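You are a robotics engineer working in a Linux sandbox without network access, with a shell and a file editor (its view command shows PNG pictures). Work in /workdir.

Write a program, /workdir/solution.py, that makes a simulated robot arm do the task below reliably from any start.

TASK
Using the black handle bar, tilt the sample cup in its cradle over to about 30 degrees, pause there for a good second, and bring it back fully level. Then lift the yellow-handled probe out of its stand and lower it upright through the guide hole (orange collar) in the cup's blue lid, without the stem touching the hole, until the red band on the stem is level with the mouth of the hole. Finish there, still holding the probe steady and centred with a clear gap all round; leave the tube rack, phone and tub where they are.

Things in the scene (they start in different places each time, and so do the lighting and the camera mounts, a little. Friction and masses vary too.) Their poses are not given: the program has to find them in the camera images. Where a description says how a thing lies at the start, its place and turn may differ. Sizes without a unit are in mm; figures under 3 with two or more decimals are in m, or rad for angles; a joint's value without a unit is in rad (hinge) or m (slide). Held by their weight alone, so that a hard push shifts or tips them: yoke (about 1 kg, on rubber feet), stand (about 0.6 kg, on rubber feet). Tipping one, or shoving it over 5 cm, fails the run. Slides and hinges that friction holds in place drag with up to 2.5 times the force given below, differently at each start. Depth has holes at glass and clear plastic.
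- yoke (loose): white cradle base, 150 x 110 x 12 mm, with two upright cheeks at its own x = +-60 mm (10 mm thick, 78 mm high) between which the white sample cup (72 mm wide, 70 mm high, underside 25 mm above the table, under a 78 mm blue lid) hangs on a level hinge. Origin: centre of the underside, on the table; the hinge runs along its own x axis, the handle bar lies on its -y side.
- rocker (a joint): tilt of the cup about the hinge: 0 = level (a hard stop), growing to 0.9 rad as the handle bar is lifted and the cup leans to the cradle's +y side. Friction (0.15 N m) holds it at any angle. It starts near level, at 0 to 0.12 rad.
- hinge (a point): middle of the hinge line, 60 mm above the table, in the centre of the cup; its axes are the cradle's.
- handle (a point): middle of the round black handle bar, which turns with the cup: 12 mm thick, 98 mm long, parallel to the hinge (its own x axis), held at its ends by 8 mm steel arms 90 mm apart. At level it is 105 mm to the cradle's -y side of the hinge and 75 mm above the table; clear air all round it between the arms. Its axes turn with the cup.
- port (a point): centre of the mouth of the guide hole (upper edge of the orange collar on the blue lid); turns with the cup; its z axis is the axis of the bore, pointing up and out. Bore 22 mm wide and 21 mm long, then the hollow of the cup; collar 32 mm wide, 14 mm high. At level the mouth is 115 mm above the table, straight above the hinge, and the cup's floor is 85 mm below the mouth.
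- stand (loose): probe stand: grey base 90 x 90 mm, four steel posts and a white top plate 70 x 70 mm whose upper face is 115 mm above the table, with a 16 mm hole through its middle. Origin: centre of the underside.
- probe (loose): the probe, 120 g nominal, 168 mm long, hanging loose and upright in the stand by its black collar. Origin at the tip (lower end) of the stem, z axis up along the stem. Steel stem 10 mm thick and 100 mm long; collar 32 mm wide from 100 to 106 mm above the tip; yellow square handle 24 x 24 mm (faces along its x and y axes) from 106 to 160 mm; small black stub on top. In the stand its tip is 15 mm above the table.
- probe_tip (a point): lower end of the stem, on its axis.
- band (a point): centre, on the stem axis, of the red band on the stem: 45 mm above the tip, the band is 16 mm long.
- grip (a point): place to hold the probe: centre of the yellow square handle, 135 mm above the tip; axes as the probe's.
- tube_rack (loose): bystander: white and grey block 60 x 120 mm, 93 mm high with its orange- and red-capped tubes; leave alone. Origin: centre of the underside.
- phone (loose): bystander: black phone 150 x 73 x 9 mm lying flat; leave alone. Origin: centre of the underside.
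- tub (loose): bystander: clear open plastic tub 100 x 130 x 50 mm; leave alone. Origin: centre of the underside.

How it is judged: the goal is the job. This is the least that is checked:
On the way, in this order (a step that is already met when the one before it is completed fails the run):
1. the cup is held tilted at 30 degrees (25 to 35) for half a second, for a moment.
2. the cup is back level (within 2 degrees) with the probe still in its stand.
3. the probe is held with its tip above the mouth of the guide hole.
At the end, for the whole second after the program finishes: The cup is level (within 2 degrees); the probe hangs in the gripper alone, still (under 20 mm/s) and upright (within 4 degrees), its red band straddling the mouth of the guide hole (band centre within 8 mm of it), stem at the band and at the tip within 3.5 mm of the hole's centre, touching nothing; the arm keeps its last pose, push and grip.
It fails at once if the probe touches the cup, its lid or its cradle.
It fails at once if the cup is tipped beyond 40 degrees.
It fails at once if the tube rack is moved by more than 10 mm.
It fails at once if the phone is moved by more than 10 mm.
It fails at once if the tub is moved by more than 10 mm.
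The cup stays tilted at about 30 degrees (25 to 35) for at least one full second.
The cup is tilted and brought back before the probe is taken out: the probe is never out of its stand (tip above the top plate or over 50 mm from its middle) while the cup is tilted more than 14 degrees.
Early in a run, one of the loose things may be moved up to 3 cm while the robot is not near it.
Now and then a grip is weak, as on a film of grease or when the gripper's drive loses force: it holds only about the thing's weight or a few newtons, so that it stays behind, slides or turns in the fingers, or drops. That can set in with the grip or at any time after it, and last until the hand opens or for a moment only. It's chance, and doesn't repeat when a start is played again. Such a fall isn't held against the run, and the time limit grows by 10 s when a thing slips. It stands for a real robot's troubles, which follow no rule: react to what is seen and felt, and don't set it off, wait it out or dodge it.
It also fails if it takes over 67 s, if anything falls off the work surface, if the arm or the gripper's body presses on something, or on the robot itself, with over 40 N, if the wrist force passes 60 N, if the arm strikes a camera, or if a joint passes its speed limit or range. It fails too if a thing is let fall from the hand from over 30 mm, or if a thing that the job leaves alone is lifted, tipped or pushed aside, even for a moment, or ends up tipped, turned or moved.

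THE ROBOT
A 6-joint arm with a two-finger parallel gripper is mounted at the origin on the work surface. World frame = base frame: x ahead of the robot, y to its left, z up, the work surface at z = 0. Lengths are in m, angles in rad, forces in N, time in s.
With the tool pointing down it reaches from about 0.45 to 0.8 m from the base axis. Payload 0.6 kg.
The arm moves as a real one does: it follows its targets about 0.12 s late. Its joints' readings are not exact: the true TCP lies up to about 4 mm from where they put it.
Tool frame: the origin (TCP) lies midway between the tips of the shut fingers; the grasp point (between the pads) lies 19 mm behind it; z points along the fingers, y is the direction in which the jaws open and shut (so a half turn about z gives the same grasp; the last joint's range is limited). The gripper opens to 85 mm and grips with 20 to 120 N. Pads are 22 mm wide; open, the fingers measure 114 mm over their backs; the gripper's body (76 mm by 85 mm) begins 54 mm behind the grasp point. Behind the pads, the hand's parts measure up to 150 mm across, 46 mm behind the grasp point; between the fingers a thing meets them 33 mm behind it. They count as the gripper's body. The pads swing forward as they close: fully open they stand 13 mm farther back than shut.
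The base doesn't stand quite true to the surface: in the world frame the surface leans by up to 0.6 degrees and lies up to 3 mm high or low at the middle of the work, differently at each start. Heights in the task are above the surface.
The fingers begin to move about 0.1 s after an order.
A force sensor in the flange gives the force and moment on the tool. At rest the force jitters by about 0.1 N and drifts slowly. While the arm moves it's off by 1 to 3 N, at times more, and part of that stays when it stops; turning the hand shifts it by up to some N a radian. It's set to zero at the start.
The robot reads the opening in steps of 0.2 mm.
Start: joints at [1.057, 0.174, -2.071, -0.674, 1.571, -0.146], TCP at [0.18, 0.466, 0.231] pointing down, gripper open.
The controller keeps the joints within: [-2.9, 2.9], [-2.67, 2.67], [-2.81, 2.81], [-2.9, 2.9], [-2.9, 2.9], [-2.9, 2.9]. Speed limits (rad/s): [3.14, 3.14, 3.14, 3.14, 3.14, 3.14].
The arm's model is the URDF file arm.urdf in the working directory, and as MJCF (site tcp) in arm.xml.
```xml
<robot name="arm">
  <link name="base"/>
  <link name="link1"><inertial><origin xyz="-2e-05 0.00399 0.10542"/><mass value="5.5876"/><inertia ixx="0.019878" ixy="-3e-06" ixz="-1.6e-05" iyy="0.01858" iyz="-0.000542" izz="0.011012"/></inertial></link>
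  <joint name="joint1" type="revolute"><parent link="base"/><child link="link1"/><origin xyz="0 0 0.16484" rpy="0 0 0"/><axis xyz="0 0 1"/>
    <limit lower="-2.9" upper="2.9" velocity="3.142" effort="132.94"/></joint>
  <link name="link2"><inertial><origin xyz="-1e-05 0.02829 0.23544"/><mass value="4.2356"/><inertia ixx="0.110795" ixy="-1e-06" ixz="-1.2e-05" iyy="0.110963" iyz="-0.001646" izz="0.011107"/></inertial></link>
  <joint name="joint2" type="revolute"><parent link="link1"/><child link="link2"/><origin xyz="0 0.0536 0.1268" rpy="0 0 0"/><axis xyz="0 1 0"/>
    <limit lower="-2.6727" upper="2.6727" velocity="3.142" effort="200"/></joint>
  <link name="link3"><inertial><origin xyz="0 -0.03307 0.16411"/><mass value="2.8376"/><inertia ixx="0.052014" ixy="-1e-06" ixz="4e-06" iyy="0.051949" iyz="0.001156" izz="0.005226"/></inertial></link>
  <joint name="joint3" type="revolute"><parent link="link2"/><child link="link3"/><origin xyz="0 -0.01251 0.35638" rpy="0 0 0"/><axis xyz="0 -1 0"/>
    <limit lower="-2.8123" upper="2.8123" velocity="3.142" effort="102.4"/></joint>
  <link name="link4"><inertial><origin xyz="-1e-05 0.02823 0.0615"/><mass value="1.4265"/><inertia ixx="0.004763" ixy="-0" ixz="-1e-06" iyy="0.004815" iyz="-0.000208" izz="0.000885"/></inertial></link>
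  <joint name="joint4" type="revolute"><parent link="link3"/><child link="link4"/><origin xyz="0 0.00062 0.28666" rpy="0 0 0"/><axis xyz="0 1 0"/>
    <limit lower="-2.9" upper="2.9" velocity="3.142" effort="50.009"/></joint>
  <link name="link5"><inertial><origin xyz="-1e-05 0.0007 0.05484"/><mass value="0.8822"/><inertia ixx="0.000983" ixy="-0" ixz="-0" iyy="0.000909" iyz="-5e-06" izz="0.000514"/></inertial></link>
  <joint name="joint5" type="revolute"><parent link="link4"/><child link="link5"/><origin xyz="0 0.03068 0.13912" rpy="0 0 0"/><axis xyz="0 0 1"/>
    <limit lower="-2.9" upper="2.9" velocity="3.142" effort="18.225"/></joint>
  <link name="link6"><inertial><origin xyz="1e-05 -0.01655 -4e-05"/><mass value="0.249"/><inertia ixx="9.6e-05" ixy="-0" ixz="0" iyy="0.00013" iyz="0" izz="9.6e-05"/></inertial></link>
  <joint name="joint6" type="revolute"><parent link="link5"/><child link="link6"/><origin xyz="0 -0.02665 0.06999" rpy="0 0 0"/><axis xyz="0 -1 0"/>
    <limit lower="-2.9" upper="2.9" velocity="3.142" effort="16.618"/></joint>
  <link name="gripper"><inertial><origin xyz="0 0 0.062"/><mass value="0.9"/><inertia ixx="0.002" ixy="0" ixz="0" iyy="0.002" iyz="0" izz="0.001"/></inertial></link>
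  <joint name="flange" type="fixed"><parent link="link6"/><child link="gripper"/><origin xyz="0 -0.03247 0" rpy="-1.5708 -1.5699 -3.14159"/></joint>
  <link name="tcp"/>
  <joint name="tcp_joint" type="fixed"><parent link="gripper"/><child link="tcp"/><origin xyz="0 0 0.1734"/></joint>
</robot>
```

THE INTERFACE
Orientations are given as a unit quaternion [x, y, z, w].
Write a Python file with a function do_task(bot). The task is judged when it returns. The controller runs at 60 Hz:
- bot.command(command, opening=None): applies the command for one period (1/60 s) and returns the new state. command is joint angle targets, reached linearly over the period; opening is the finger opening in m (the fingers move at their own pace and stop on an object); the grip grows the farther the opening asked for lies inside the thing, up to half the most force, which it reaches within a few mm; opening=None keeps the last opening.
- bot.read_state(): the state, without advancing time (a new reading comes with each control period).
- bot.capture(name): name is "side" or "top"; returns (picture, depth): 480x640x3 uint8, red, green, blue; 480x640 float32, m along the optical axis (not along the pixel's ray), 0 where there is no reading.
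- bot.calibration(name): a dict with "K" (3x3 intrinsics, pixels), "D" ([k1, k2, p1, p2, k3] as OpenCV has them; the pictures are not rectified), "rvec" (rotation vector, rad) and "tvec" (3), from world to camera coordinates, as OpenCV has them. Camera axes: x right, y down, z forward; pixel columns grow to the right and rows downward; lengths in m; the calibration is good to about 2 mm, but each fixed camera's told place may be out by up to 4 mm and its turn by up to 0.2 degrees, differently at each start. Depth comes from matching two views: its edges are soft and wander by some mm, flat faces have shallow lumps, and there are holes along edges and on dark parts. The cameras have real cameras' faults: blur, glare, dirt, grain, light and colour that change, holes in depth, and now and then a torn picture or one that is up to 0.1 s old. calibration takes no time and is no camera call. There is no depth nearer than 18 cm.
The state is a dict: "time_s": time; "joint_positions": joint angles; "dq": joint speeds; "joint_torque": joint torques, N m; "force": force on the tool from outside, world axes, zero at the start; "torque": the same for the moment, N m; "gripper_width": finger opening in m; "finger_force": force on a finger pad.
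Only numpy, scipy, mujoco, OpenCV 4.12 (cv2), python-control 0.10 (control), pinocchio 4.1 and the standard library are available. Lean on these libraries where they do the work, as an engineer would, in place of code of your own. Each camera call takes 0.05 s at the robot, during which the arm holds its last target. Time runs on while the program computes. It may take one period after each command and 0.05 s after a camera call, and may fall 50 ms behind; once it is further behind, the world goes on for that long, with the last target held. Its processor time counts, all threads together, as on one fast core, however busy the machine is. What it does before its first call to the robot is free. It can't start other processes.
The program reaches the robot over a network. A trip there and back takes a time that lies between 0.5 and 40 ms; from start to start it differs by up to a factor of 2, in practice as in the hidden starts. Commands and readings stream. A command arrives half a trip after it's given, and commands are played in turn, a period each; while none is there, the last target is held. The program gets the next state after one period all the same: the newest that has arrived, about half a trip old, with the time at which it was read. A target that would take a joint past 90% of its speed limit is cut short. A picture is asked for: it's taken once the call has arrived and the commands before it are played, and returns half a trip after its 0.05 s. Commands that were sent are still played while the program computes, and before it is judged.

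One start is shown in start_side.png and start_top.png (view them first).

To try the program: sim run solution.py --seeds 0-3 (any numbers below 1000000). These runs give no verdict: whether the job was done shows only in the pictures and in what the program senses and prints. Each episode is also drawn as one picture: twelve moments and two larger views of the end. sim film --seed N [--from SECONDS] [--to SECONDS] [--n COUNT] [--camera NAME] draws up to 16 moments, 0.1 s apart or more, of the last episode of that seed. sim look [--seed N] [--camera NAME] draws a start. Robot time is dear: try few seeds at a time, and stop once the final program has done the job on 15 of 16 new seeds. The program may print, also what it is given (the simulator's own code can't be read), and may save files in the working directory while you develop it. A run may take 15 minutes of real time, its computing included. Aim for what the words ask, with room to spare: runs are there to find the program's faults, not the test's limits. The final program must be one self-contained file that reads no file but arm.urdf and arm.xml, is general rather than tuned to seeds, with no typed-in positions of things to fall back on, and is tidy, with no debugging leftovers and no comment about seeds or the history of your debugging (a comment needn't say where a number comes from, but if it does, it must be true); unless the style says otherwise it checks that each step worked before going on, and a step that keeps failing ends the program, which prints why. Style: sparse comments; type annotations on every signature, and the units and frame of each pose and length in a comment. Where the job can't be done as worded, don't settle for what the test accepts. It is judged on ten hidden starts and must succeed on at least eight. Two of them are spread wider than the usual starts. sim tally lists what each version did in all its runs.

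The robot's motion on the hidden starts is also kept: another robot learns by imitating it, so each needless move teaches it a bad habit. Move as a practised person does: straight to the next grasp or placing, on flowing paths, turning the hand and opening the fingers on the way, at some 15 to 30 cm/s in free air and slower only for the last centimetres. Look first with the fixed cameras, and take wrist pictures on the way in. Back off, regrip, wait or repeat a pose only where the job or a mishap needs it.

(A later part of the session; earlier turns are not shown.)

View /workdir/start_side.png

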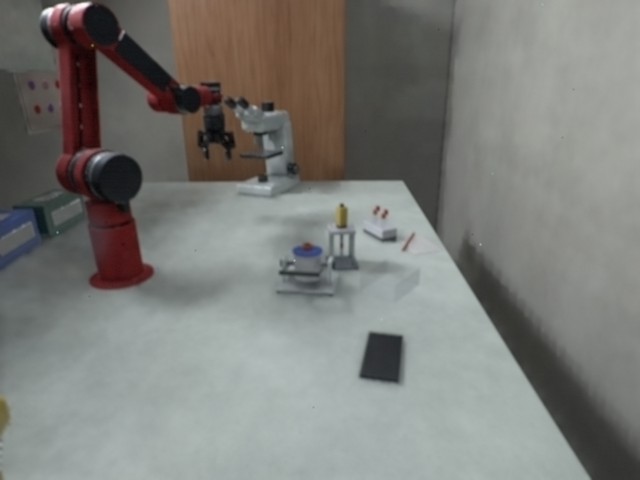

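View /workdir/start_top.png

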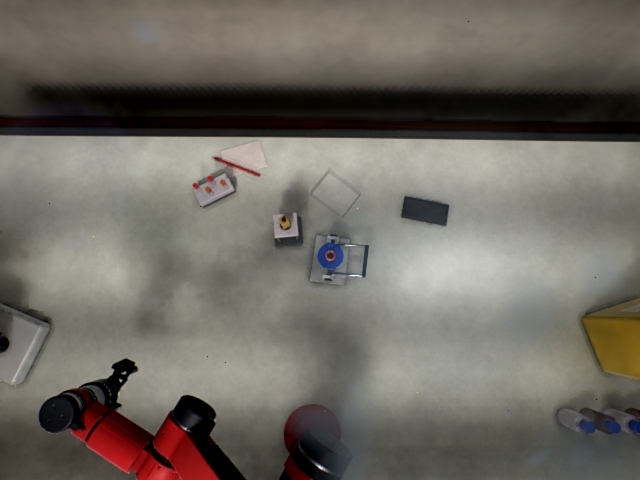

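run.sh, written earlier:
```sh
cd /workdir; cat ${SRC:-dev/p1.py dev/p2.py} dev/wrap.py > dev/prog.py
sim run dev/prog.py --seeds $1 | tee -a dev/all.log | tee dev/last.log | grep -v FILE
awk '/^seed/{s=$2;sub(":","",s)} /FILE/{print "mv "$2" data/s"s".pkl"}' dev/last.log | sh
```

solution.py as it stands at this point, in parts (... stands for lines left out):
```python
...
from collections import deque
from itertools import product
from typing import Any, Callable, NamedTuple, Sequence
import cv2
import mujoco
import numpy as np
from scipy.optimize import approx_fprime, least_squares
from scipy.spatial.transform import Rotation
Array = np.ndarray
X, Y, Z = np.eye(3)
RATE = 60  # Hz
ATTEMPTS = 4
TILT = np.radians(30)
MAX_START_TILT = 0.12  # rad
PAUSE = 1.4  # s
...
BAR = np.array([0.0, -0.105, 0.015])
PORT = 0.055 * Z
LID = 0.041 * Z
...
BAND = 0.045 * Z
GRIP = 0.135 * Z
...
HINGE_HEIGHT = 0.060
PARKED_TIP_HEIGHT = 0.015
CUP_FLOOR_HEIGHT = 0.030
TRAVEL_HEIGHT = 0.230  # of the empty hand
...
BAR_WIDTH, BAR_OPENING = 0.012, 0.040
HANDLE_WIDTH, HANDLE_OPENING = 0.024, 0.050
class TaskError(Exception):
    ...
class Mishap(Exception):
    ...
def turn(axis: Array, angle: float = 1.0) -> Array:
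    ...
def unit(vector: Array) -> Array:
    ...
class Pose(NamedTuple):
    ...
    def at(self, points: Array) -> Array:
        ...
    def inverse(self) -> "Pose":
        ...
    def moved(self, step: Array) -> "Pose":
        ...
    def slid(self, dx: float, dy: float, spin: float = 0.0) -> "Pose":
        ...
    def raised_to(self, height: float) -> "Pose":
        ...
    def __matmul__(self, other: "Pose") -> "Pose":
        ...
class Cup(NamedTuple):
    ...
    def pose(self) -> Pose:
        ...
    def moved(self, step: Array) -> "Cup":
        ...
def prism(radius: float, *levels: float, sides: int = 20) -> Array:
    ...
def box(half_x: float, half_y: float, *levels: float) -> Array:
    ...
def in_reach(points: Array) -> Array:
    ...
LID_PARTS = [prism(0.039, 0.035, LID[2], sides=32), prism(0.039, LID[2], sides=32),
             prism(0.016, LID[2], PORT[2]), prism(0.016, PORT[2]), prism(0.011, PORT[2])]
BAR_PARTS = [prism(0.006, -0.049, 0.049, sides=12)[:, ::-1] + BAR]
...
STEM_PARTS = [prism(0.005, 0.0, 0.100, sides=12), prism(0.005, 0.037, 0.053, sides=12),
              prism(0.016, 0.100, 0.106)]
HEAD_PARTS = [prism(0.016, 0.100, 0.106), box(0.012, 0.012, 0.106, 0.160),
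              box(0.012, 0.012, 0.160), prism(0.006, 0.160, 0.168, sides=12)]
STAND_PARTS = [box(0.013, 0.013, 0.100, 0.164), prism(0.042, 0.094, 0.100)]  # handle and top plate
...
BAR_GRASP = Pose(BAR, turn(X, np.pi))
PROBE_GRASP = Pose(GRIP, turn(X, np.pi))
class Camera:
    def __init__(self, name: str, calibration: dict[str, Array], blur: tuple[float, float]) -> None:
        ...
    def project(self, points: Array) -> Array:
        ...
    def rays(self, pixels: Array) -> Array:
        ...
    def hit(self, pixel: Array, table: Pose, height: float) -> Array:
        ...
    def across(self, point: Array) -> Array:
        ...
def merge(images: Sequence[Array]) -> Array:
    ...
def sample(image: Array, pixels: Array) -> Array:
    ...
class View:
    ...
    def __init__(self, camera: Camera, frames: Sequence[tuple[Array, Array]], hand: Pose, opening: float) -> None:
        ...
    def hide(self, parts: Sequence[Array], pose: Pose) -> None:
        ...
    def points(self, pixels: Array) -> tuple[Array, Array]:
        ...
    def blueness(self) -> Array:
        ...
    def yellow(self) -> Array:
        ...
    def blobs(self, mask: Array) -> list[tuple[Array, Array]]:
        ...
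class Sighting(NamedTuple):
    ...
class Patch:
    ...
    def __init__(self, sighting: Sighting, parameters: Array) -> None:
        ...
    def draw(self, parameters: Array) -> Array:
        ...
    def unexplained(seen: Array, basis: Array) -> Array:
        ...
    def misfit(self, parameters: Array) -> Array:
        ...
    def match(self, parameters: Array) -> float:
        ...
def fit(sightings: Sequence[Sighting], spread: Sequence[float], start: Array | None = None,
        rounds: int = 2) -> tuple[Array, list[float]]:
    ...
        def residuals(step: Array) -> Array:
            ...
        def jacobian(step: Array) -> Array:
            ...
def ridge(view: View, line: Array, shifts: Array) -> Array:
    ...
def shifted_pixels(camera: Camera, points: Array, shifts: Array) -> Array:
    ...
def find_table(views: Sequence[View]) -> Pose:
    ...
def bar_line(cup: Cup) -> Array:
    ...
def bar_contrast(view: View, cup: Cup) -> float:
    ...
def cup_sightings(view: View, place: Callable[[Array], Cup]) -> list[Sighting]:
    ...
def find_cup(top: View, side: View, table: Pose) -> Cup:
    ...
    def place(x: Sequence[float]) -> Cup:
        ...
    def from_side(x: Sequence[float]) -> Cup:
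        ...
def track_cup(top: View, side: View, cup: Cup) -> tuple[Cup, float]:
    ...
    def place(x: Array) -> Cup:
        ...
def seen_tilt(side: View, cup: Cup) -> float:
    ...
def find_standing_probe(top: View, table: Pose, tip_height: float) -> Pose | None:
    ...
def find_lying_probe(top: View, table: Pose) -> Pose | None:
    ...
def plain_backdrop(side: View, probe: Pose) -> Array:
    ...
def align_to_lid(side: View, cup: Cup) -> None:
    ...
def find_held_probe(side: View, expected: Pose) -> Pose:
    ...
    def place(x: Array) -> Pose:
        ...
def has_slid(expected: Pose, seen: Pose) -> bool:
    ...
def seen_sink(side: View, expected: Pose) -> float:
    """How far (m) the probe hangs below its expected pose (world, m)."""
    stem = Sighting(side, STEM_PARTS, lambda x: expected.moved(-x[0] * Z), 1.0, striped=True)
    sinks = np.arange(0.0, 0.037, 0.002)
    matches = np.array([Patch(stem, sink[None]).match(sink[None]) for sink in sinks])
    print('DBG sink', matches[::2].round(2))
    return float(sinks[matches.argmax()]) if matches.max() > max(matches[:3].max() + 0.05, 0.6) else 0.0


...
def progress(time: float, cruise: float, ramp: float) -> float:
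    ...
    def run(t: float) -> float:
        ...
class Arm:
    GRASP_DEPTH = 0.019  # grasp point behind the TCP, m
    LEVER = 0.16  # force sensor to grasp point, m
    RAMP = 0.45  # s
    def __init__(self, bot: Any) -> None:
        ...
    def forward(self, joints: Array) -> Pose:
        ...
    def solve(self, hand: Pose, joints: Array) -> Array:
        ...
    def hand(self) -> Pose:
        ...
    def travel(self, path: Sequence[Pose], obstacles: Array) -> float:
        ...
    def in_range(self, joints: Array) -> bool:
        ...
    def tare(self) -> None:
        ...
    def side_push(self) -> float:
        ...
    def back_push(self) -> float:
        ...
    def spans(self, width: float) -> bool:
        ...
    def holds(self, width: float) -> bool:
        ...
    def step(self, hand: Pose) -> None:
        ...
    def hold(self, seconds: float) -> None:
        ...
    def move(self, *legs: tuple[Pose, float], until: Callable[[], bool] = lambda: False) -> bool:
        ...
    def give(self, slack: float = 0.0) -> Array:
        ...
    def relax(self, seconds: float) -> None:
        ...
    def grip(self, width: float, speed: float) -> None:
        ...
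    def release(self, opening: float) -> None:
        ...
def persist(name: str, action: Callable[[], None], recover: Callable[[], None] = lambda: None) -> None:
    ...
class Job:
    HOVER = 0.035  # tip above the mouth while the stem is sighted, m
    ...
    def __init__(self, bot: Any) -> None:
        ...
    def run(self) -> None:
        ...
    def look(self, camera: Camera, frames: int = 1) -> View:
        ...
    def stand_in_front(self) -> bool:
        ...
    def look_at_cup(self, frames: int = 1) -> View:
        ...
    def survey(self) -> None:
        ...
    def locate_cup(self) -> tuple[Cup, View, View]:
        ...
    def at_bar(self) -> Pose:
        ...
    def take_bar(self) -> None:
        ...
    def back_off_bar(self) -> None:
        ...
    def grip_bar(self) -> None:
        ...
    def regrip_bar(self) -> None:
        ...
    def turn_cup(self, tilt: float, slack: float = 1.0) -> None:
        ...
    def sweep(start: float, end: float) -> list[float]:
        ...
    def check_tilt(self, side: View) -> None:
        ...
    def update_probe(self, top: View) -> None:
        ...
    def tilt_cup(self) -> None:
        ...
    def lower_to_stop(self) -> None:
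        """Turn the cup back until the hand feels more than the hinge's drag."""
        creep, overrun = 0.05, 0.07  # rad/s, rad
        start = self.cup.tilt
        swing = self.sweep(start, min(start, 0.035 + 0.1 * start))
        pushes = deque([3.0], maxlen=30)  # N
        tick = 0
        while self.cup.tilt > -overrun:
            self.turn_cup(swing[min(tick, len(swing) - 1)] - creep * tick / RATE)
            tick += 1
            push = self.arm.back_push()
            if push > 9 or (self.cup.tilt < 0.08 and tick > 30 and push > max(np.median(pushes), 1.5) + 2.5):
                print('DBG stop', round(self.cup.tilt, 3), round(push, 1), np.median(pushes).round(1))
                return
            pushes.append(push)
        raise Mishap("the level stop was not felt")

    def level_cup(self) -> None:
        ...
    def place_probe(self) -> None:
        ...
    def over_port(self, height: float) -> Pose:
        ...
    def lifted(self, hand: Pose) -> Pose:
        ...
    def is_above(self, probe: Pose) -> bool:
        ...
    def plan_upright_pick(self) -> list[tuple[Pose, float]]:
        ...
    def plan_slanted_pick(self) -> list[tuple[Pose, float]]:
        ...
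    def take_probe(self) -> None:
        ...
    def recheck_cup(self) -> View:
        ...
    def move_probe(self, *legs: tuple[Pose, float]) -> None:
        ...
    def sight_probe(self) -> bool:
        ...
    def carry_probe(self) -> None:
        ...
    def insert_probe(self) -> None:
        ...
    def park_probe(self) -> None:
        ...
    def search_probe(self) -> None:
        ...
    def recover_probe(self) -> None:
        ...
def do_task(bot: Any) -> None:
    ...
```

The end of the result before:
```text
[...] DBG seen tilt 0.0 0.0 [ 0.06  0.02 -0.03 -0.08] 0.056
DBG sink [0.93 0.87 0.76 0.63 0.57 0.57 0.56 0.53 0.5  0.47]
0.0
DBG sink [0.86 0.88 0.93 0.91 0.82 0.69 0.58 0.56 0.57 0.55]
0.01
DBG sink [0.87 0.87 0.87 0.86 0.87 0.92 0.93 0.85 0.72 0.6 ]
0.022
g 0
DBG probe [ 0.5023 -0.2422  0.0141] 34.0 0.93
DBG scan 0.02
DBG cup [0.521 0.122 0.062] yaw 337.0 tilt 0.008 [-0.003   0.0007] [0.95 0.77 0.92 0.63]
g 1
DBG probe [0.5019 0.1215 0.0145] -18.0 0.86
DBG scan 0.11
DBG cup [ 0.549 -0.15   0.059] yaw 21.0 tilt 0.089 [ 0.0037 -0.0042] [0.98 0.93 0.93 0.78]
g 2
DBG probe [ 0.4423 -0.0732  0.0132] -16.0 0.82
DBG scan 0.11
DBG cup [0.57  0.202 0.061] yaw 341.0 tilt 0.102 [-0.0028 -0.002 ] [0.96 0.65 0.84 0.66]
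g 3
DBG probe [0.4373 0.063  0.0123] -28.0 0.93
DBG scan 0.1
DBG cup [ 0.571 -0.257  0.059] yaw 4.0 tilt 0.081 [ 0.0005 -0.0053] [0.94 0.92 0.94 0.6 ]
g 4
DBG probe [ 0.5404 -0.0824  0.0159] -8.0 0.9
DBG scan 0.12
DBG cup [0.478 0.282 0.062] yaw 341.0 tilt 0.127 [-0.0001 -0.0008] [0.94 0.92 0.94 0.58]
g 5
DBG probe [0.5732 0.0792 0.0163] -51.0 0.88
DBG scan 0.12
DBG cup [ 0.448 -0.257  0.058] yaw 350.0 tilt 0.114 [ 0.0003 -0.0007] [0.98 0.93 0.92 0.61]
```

```bash
cd /workdir; sed -i 's/0.035 + 0.1 \* start/0.042 + 0.1 * start/; s/matches\[:3\].max() + 0.05/matches[:3].max() + 0.03/' solution.py; sh dev/run.sh 0-3 dev/touch.py | grep -v -e '^    touch' -e drawn;  sh dev/run.sh 8-11 dev/touch.py | grep -v -e '^    touch' -e drawn
```

```text
seed 0: ran (32.52 s, 0.43 s of it while the program computed)
  peaks (forces smoothed over 0.04 s; joint_speed as a share of its limit): {'wrist_N': 14.63, 'joint_speed': 0.34}
  printed:
    DBG probe [ 0.5022 -0.2422  0.0141] 34.0 0.93
    DBG scan 0.02
    DBG cup [0.521 0.122 0.062] yaw 337.0 tilt 0.007 [-0.0029  0.0007] [0.95 0.77 0.92 0.63]
    DBG track [-0.  -0.2 -0. ] [0.     0.0028] [ 0.94  0.    0.8  -0.05]
    DBG grip 6.2 0.013600000000000003 [ 0.  10.6  0. ] -7.8 0.01008 59
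    DBG seen tilt 0.524 0.51 [0.18 0.21 0.22 0.21 0.19 0.15 0.09] 0.22
    DBG probe [ 0.5007 -0.2423  0.0141] 34.0 0.94
    DBG stop -0.005 4.5 -0.6
    DBG track [ 9.7 -5.3 -0.1] [ 0.002  -0.0011] [0.93 0.   0.93 0.71]
    DBG seen tilt 0.0 0.02 [0.2  0.22 0.22 0.21] 0.224
    DBG probe [ 0.5008 -0.2423  0.0141] 35.0 0.91
    DBG shift [-0.1 -0.2  0. ] -1.7 1.4
    DBG grip 15.6 None [0.  0.1 0. ] 0.5 0.023360000000000002 59
    DBG track [0.  0.1 0. ] [-0.      0.0001] [0.94 0.76 0.   0.  ]
    DBG clutter 0.0032 0.005
    DBG lid [-0.9  0. ] 0.93
    DBG held [ -2.   -2.9 -23.4] 0.93
    DBG sink [0.89 0.86 0.77 0.66 0.58 0.56 0.55 0.53 0.5  0.51]
    DBG final 21.5
    CENTRE ERR hand y 0.06 x 0.57  half gaps 6.49 6.36 [ 0.92 -0.38 -0.03]
seed 1: ran (33.99 s, 0.54 s of it while the program computed)
  peaks (forces smoothed over 0.04 s; joint_speed as a share of its limit): {'wrist_N': 6.9, 'joint_speed': 0.31}
  printed:
    DBG probe [0.5019 0.1215 0.0145] -18.0 0.86
    DBG scan 0.11
    DBG cup [ 0.549 -0.15   0.059] yaw 21.0 tilt 0.089 [ 0.0036 -0.0042] [0.98 0.93 0.93 0.78]
    DBG track [ 23.  -10.3  -0.2] [-0.0002  0.0001] [0.98 0.   0.   0.75]
    DBG grip 7.4 0.00408 [0.  4.5 0. ] -0.2 0.01008 58
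    DBG seen tilt 0.524 0.54 [0.02 0.1  0.19 0.27 0.33 0.36 0.34] 0.359
    DBG probe [0.504  0.1216 0.0145] -18.0 0.86
    DBG stop -0.019 5.3 2.7
    DBG track [-0.7  2.4  0. ] [0.0002 0.0025] [0.96 0.   0.87 0.72]
    DBG seen tilt 0.0 0.0 [0.27 0.27 0.23 0.17] 0.275
    DBG probe [0.504  0.1216 0.0145] -19.0 0.86
    DBG shift [ 1.6 -4.2 -0. ] -0.8 4.7
    DBG grip 17.4 None [-0.   0.1  0. ] 0.5 0.023360000000000002 59
    DBG track [-0.5  0.1  0. ] [-0.0004  0.0003] [0.97 0.87 0.89 0.86]
    DBG clutter 0.0007 0.0
    DBG lid [ 0.7 -0.7] 0.9
    DBG held [-1.2 -1.8 -2.2] 0.98
    DBG sink [ 0.79  0.7   0.48  0.26  0.23  0.23  0.2   0.15  0.08 -0.02]
    DBG final 22.9
    CENTRE ERR hand y 0.19 x 0.30  half gaps 6.44 6.53 [ 0.93  0.36 -0.01]
seed 2: ran (31.92 s, 0.53 s of it while the program computed)
  peaks (forces smoothed over 0.04 s; joint_speed as a share of its limit): {'wrist_N': 8.2, 'joint_speed': 0.26}
  printed:
    DBG probe [ 0.4424 -0.0733  0.0132] -15.0 0.81
    DBG scan 0.11
    DBG cup [0.57  0.202 0.061] yaw 341.0 tilt 0.103 [-0.0027 -0.0021] [0.96 0.65 0.84 0.66]
    DBG track [14.6 10.2  0.2] [ 0.0016 -0.0007] [0.97 0.   0.87 0.77]
    DBG grip 6.1 -0.0008000000000000004 [ 0.  -1.2  0. ] 0.1 0.00992 58
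    DBG seen tilt 0.524 0.5 [0.15 0.19 0.18 0.15 0.1  0.06 0.01] 0.187
    DBG probe [ 0.4409 -0.0732  0.0131] -15.0 0.83
    DBG stop 0.0 4.0 -0.0
    DBG track [ 0.  -1.3 -0. ] [ 0.0004 -0.0012] [0.97 0.   0.   0.74]
    DBG seen tilt 0.0 0.01 [0.26 0.27 0.26 0.22] 0.272
    DBG probe [ 0.4408 -0.0733  0.0131] -17.0 0.86
    DBG shift [ 0.3  0.8 -0. ] -2.4 4.5
    DBG grip 15.0 None [0.  0.1 0. ] 0.3 0.023360000000000002 59
    DBG track [0.  0.6 0. ] [-0.0002  0.0005] [0.96 0.64 0.87 0.59]
    DBG clutter 0.0008 0.0
    DBG lid [-1.3 -0.5] 0.89
    DBG held [ 0.8 -4.4  5.6] 0.95
    DBG sink [0.95 0.92 0.84 0.75 0.65 0.61 0.59 0.57 0.56 0.55]
    DBG final 20.8
    CENTRE ERR hand y 0.37 x 0.66  half gaps 6.46 6.50 [ 0.95 -0.32  0.01]
seed 3: ran (35.82 s, 0.5 s of it while the program computed)
  peaks (forces smoothed over 0.04 s; joint_speed as a share of its limit): {'wrist_N': 10.44, 'joint_speed': 0.29}
  printed:
    DBG probe [0.4373 0.0631 0.0123] -28.0 0.93
    DBG scan 0.1
    DBG cup [ 0.571 -0.257  0.059] yaw 4.0 tilt 0.081 [ 0.0005 -0.0053] [0.94 0.92 0.94 0.6 ]
    DBG track [20.7 -8.5  0.2] [-0.0009 -0.0009] [0.93 0.   0.   0.53]
    DBG grip 7.7 -0.005120000000000001 [ 0.  -5.4  0. ] -0.5 0.009760000000000001 58
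    DBG seen tilt 0.524 0.5 [ 0.36  0.39  0.38  0.3   0.2   0.08 -0.02] 0.392
    DBG probe [0.4376 0.063  0.0123] -28.0 0.93
    DBG stop -0.069 9.1 7.9
    DBG track [  1.2 -12.    0. ] [ 0.0004 -0.0001] [0.9  0.   0.   0.66]
    DBG seen tilt 0.0 0.23 [-0.05 -0.14 -0.24 -0.32] 0.0
    DBG probe [0.4377 0.0631 0.0123] -29.0 0.93
    DBG shift [-0.5  7.7  0.4] 0.2 8.5
    DBG grip 19.0 None [0.  0.2 0. ] 0.4 0.023360000000000002 59
    DBG track [-0.5  8.  -0. ] [-0.    -0.001] [0.95 0.9  0.95 0.65]
    DBG clutter 0.0 0.0
    DBG lid [-0.1 -0.9] 0.95
    DBG held [-0.2 -5.3  0.9] 0.98
    DBG sink [0.97 0.89 0.76 0.63 0.52 0.51 0.49 0.47 0.44 0.43]
    DBG final 25.0
    CENTRE ERR hand y -3.28 x 0.36  half gaps 6.46 5.79 [1.   0.06 0.01]
4 run
seed 8: ran (33.2 s, 0.62 s of it while the program computed)
  peaks (forces smoothed over 0.04 s; joint_speed as a share of its limit): {'wrist_N': 7.76, 'joint_speed': 0.31}
  printed:
    DBG probe [ 0.4427 -0.2278  0.016 ] 37.0 0.86
    DBG scan 0.04
    DBG cup [0.455 0.199 0.06 ] yaw 13.0 tilt 0.016 [-0.0021 -0.0026] [0.95 0.93 0.95 0.7 ]
    DBG track [15.4  2.4 -0.1] [ 0.0005 -0.0042] [0.98 0.   0.   0.7 ]
    DBG grip 6.0 -0.0036000000000000008 [-0.  -4.4 -0. ] -2.2 0.00992 58
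    DBG seen tilt 0.524 0.51 [0.2  0.23 0.24 0.23 0.21 0.17 0.13] 0.242
    DBG probe [ 0.4415 -0.228   0.016 ] 37.0 0.88
    DBG stop -0.014 6.0 3.5
    DBG track [ 1.1 -3.8  0. ] [ 0.0002 -0.0009] [0.87 0.   0.   0.63]
    DBG seen tilt 0.0 0.0 [0.2  0.18 0.13 0.08] 0.203
    DBG probe [ 0.4415 -0.228   0.016 ] 38.0 0.87
    DBG shift [-0.9  3.9 -0. ] -0.5 3.1
    DBG grip 15.8 None [ 0.  -0.1  0. ] -0.8 0.023360000000000002 59
    DBG track [-0.1  0.4 -0. ] [-0.      0.0004] [0.96 0.93 0.97 0.82]
    DBG clutter 0.0021 0.0
    DBG lid [ 0.2 -1.7] 0.96
    DBG held [ 0.1 -0.5 -9.4] 0.55
    DBG held wide [ 0.1 -0.  -9.6] 0.57
    DBG sink [0.79 0.73 0.43 0.23 0.21 0.26 0.33 0.43 0.53 0.61]
    DBG final 22.0
    CENTRE ERR hand y -0.31 x -0.23  half gaps 6.50 6.45 [ 0.97  0.23 -0.01]
seed 9: ran (39.25 s, 0.52 s of it while the program computed)
  peaks (forces smoothed over 0.04 s; joint_speed as a share of its limit): {'wrist_N': 8.98, 'joint_speed': 0.28}
  printed:
    DBG probe [0.5046 0.1916 0.015 ] -46.0 0.84
    DBG scan 0.12
    DBG cup [ 0.593 -0.226  0.06 ] yaw 13.0 tilt 0.101 [-0.0075 -0.0017] [0.97 0.62 0.93 0.63]
    DBG track [18.2  7.6 -0.1] [-0.0015  0.0003] [0.95 0.   0.   0.68]
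    DBG grip 7.5 -0.0011200000000000003 [ 0.  -1.5  0. ] -0.3 0.00992 58
    DBG seen tilt 0.524 0.52 [0.17 0.25 0.3  0.31 0.28 0.21 0.13] 0.315
    DBG probe [0.5012 0.1916 0.015 ] -45.0 0.82
    levelling the cup: the level stop was not felt
    DBG seen tilt -0.071 0.0 [0.27 0.23 0.17 0.1 ] 0.269
    DBG grip 15.9 0.00024000000000000063 [0.  0.8 0. ] 0.7 0.00992 58
    DBG stop -0.025 5.6 2.0
    DBG track [ 1.4 -3.1 -0. ] [ 0.0006 -0.0003] [0.97 0.   0.   0.67]
    DBG seen tilt 0.0 0.0 [0.24 0.18 0.11 0.04] 0.237
    DBG probe [0.5014 0.1917 0.015 ] -45.0 0.8
    DBG shift [-0.3  1.4  0. ] -2.0 5.7
    DBG grip 21.8 None [ 0.  -0.3  0. ] -1.1 0.023360000000000002 59
    DBG track [ 0.1  0.4 -0. ] [0.0002 0.0004] [0.97 0.58 0.96 0.67]
    DBG clutter 0.0 0.0
    DBG lid [-0.1 -1.2] 0.94
    DBG held [-1.8 -1.8  8.9] 0.98
    DBG sink [0.98 0.88 0.7  0.49 0.44 0.5  0.49 0.47 0.47 0.44]
    DBG final 28.1
    CENTRE ERR hand y -0.25 x 0.24  half gaps 6.46 6.53 [0.97 0.23 0.  ]
seed 10: ran (32.81 s, 0.59 s of it while the program computed)
  peaks (forces smoothed over 0.04 s; joint_speed as a share of its limit): {'wrist_N': 6.14, 'joint_speed': 0.29}
  printed:
    DBG probe [ 0.4179 -0.2625  0.0158] 31.0 0.92
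    DBG scan 0.12
    DBG cup [0.562 0.104 0.062] yaw 344.0 tilt 0.093 [0.     0.0055] [0.96 0.94 0.9  0.7 ]
    DBG track [-0.3 -0.4 -0. ] [-0.0002 -0.0035] [0.97 0.   0.91 0.75]
    DBG grip 6.4 0.01264 [-0.  11.5  0. ] -4.1 0.00992 58
    DBG seen tilt 0.524 0.47 [ 0.12  0.1   0.06  0.02 -0.02 -0.07 -0.11] 0.142
    DBG probe [ 0.418  -0.2623  0.0158] 33.0 0.94
    DBG stop -0.001 4.3 1.4
    DBG track [11.2 -8.  -0.1] [0.001  0.0014] [0.96 0.   0.92 0.91]
    DBG seen tilt 0.0 0.0 [0.2  0.16 0.11 0.05] 0.201
    DBG probe [ 0.4181 -0.2623  0.0158] 33.0 0.94
    DBG shift [ 1.2  4.  -0. ] -2.2 4.2
    DBG grip 15.5 None [ 0.   0.1 -0. ] 0.4 0.023360000000000002 59
    DBG track [0.2 0.7 0. ] [-0.      0.0007] [0.97 0.94 0.91 0.57]
    DBG clutter 0.0 0.0
    DBG lid [-0.2 -2.9] 0.94
    DBG held [  1.3  -4.  -11.7] 0.95
    DBG sink [0.97 0.91 0.8  0.68 0.6  0.6  0.58 0.57 0.56 0.54]
    DBG final 21.6
    CENTRE ERR hand y 0.14 x 0.99  half gaps 6.49 6.47 [ 0.96 -0.28 -0.02]
seed 11: ran (33.32 s, 0.53 s of it while the program computed)
  peaks (forces smoothed over 0.04 s; joint_speed as a share of its limit): {'wrist_N': 9.2, 'joint_speed': 0.29}
  printed:
    DBG probe [ 0.4612 -0.2042  0.0155] -25.0 0.74
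    DBG scan 0.04
    DBG cup [0.56  0.163 0.06 ] yaw 339.0 tilt 0.03 [0.0048 0.0009] [0.96 0.81 0.93 0.43]
    DBG track [-9.3 25.1 -0.1] [ 0.0004 -0.0009] [0.95 0.   0.97 0.6 ]
    DBG grip 6.3 -0.004 [-0.  -4.3 -0. ] -0.0 0.00992 58
    DBG seen tilt 0.524 0.48 [ 0.04  0.03  0.02  0.01 -0.01 -0.02 -0.02] 0.037
    DBG probe [ 0.4657 -0.2023  0.0155] -40.0 0.7
    DBG stop -0.015 4.1 1.6
    DBG track [-2.2 -5.4  0. ] [-0.0001  0.0002] [0.95 0.   0.96 0.85]
    DBG seen tilt 0.0 0.0 [0.2  0.13 0.07 0.01] 0.199
    DBG probe [ 0.4631 -0.2072  0.0155] -46.0 0.84
    DBG shift [ 1.6  4.1 -0. ] -2.3 2.6
    DBG grip 16.0 None [-0.   0.1  0. ] 0.5 0.023360000000000002 59
    DBG track [ 0.4  0.4 -0. ] [0.0002 0.0005] [0.97 0.86 0.94 0.49]
    DBG clutter 0.0 0.0
    DBG lid [-0.4 -0.3] 0.96
    DBG held [  1.   -1.2 -14.1] 0.95
    DBG sink [0.96 0.89 0.72 0.56 0.5  0.51 0.51 0.51 0.51 0.52]
    DBG final 22.1
    CENTRE ERR hand y 0.09 x -0.79  half gaps 6.49 6.43 [ 0.93 -0.36 -0.01]
4 run
```

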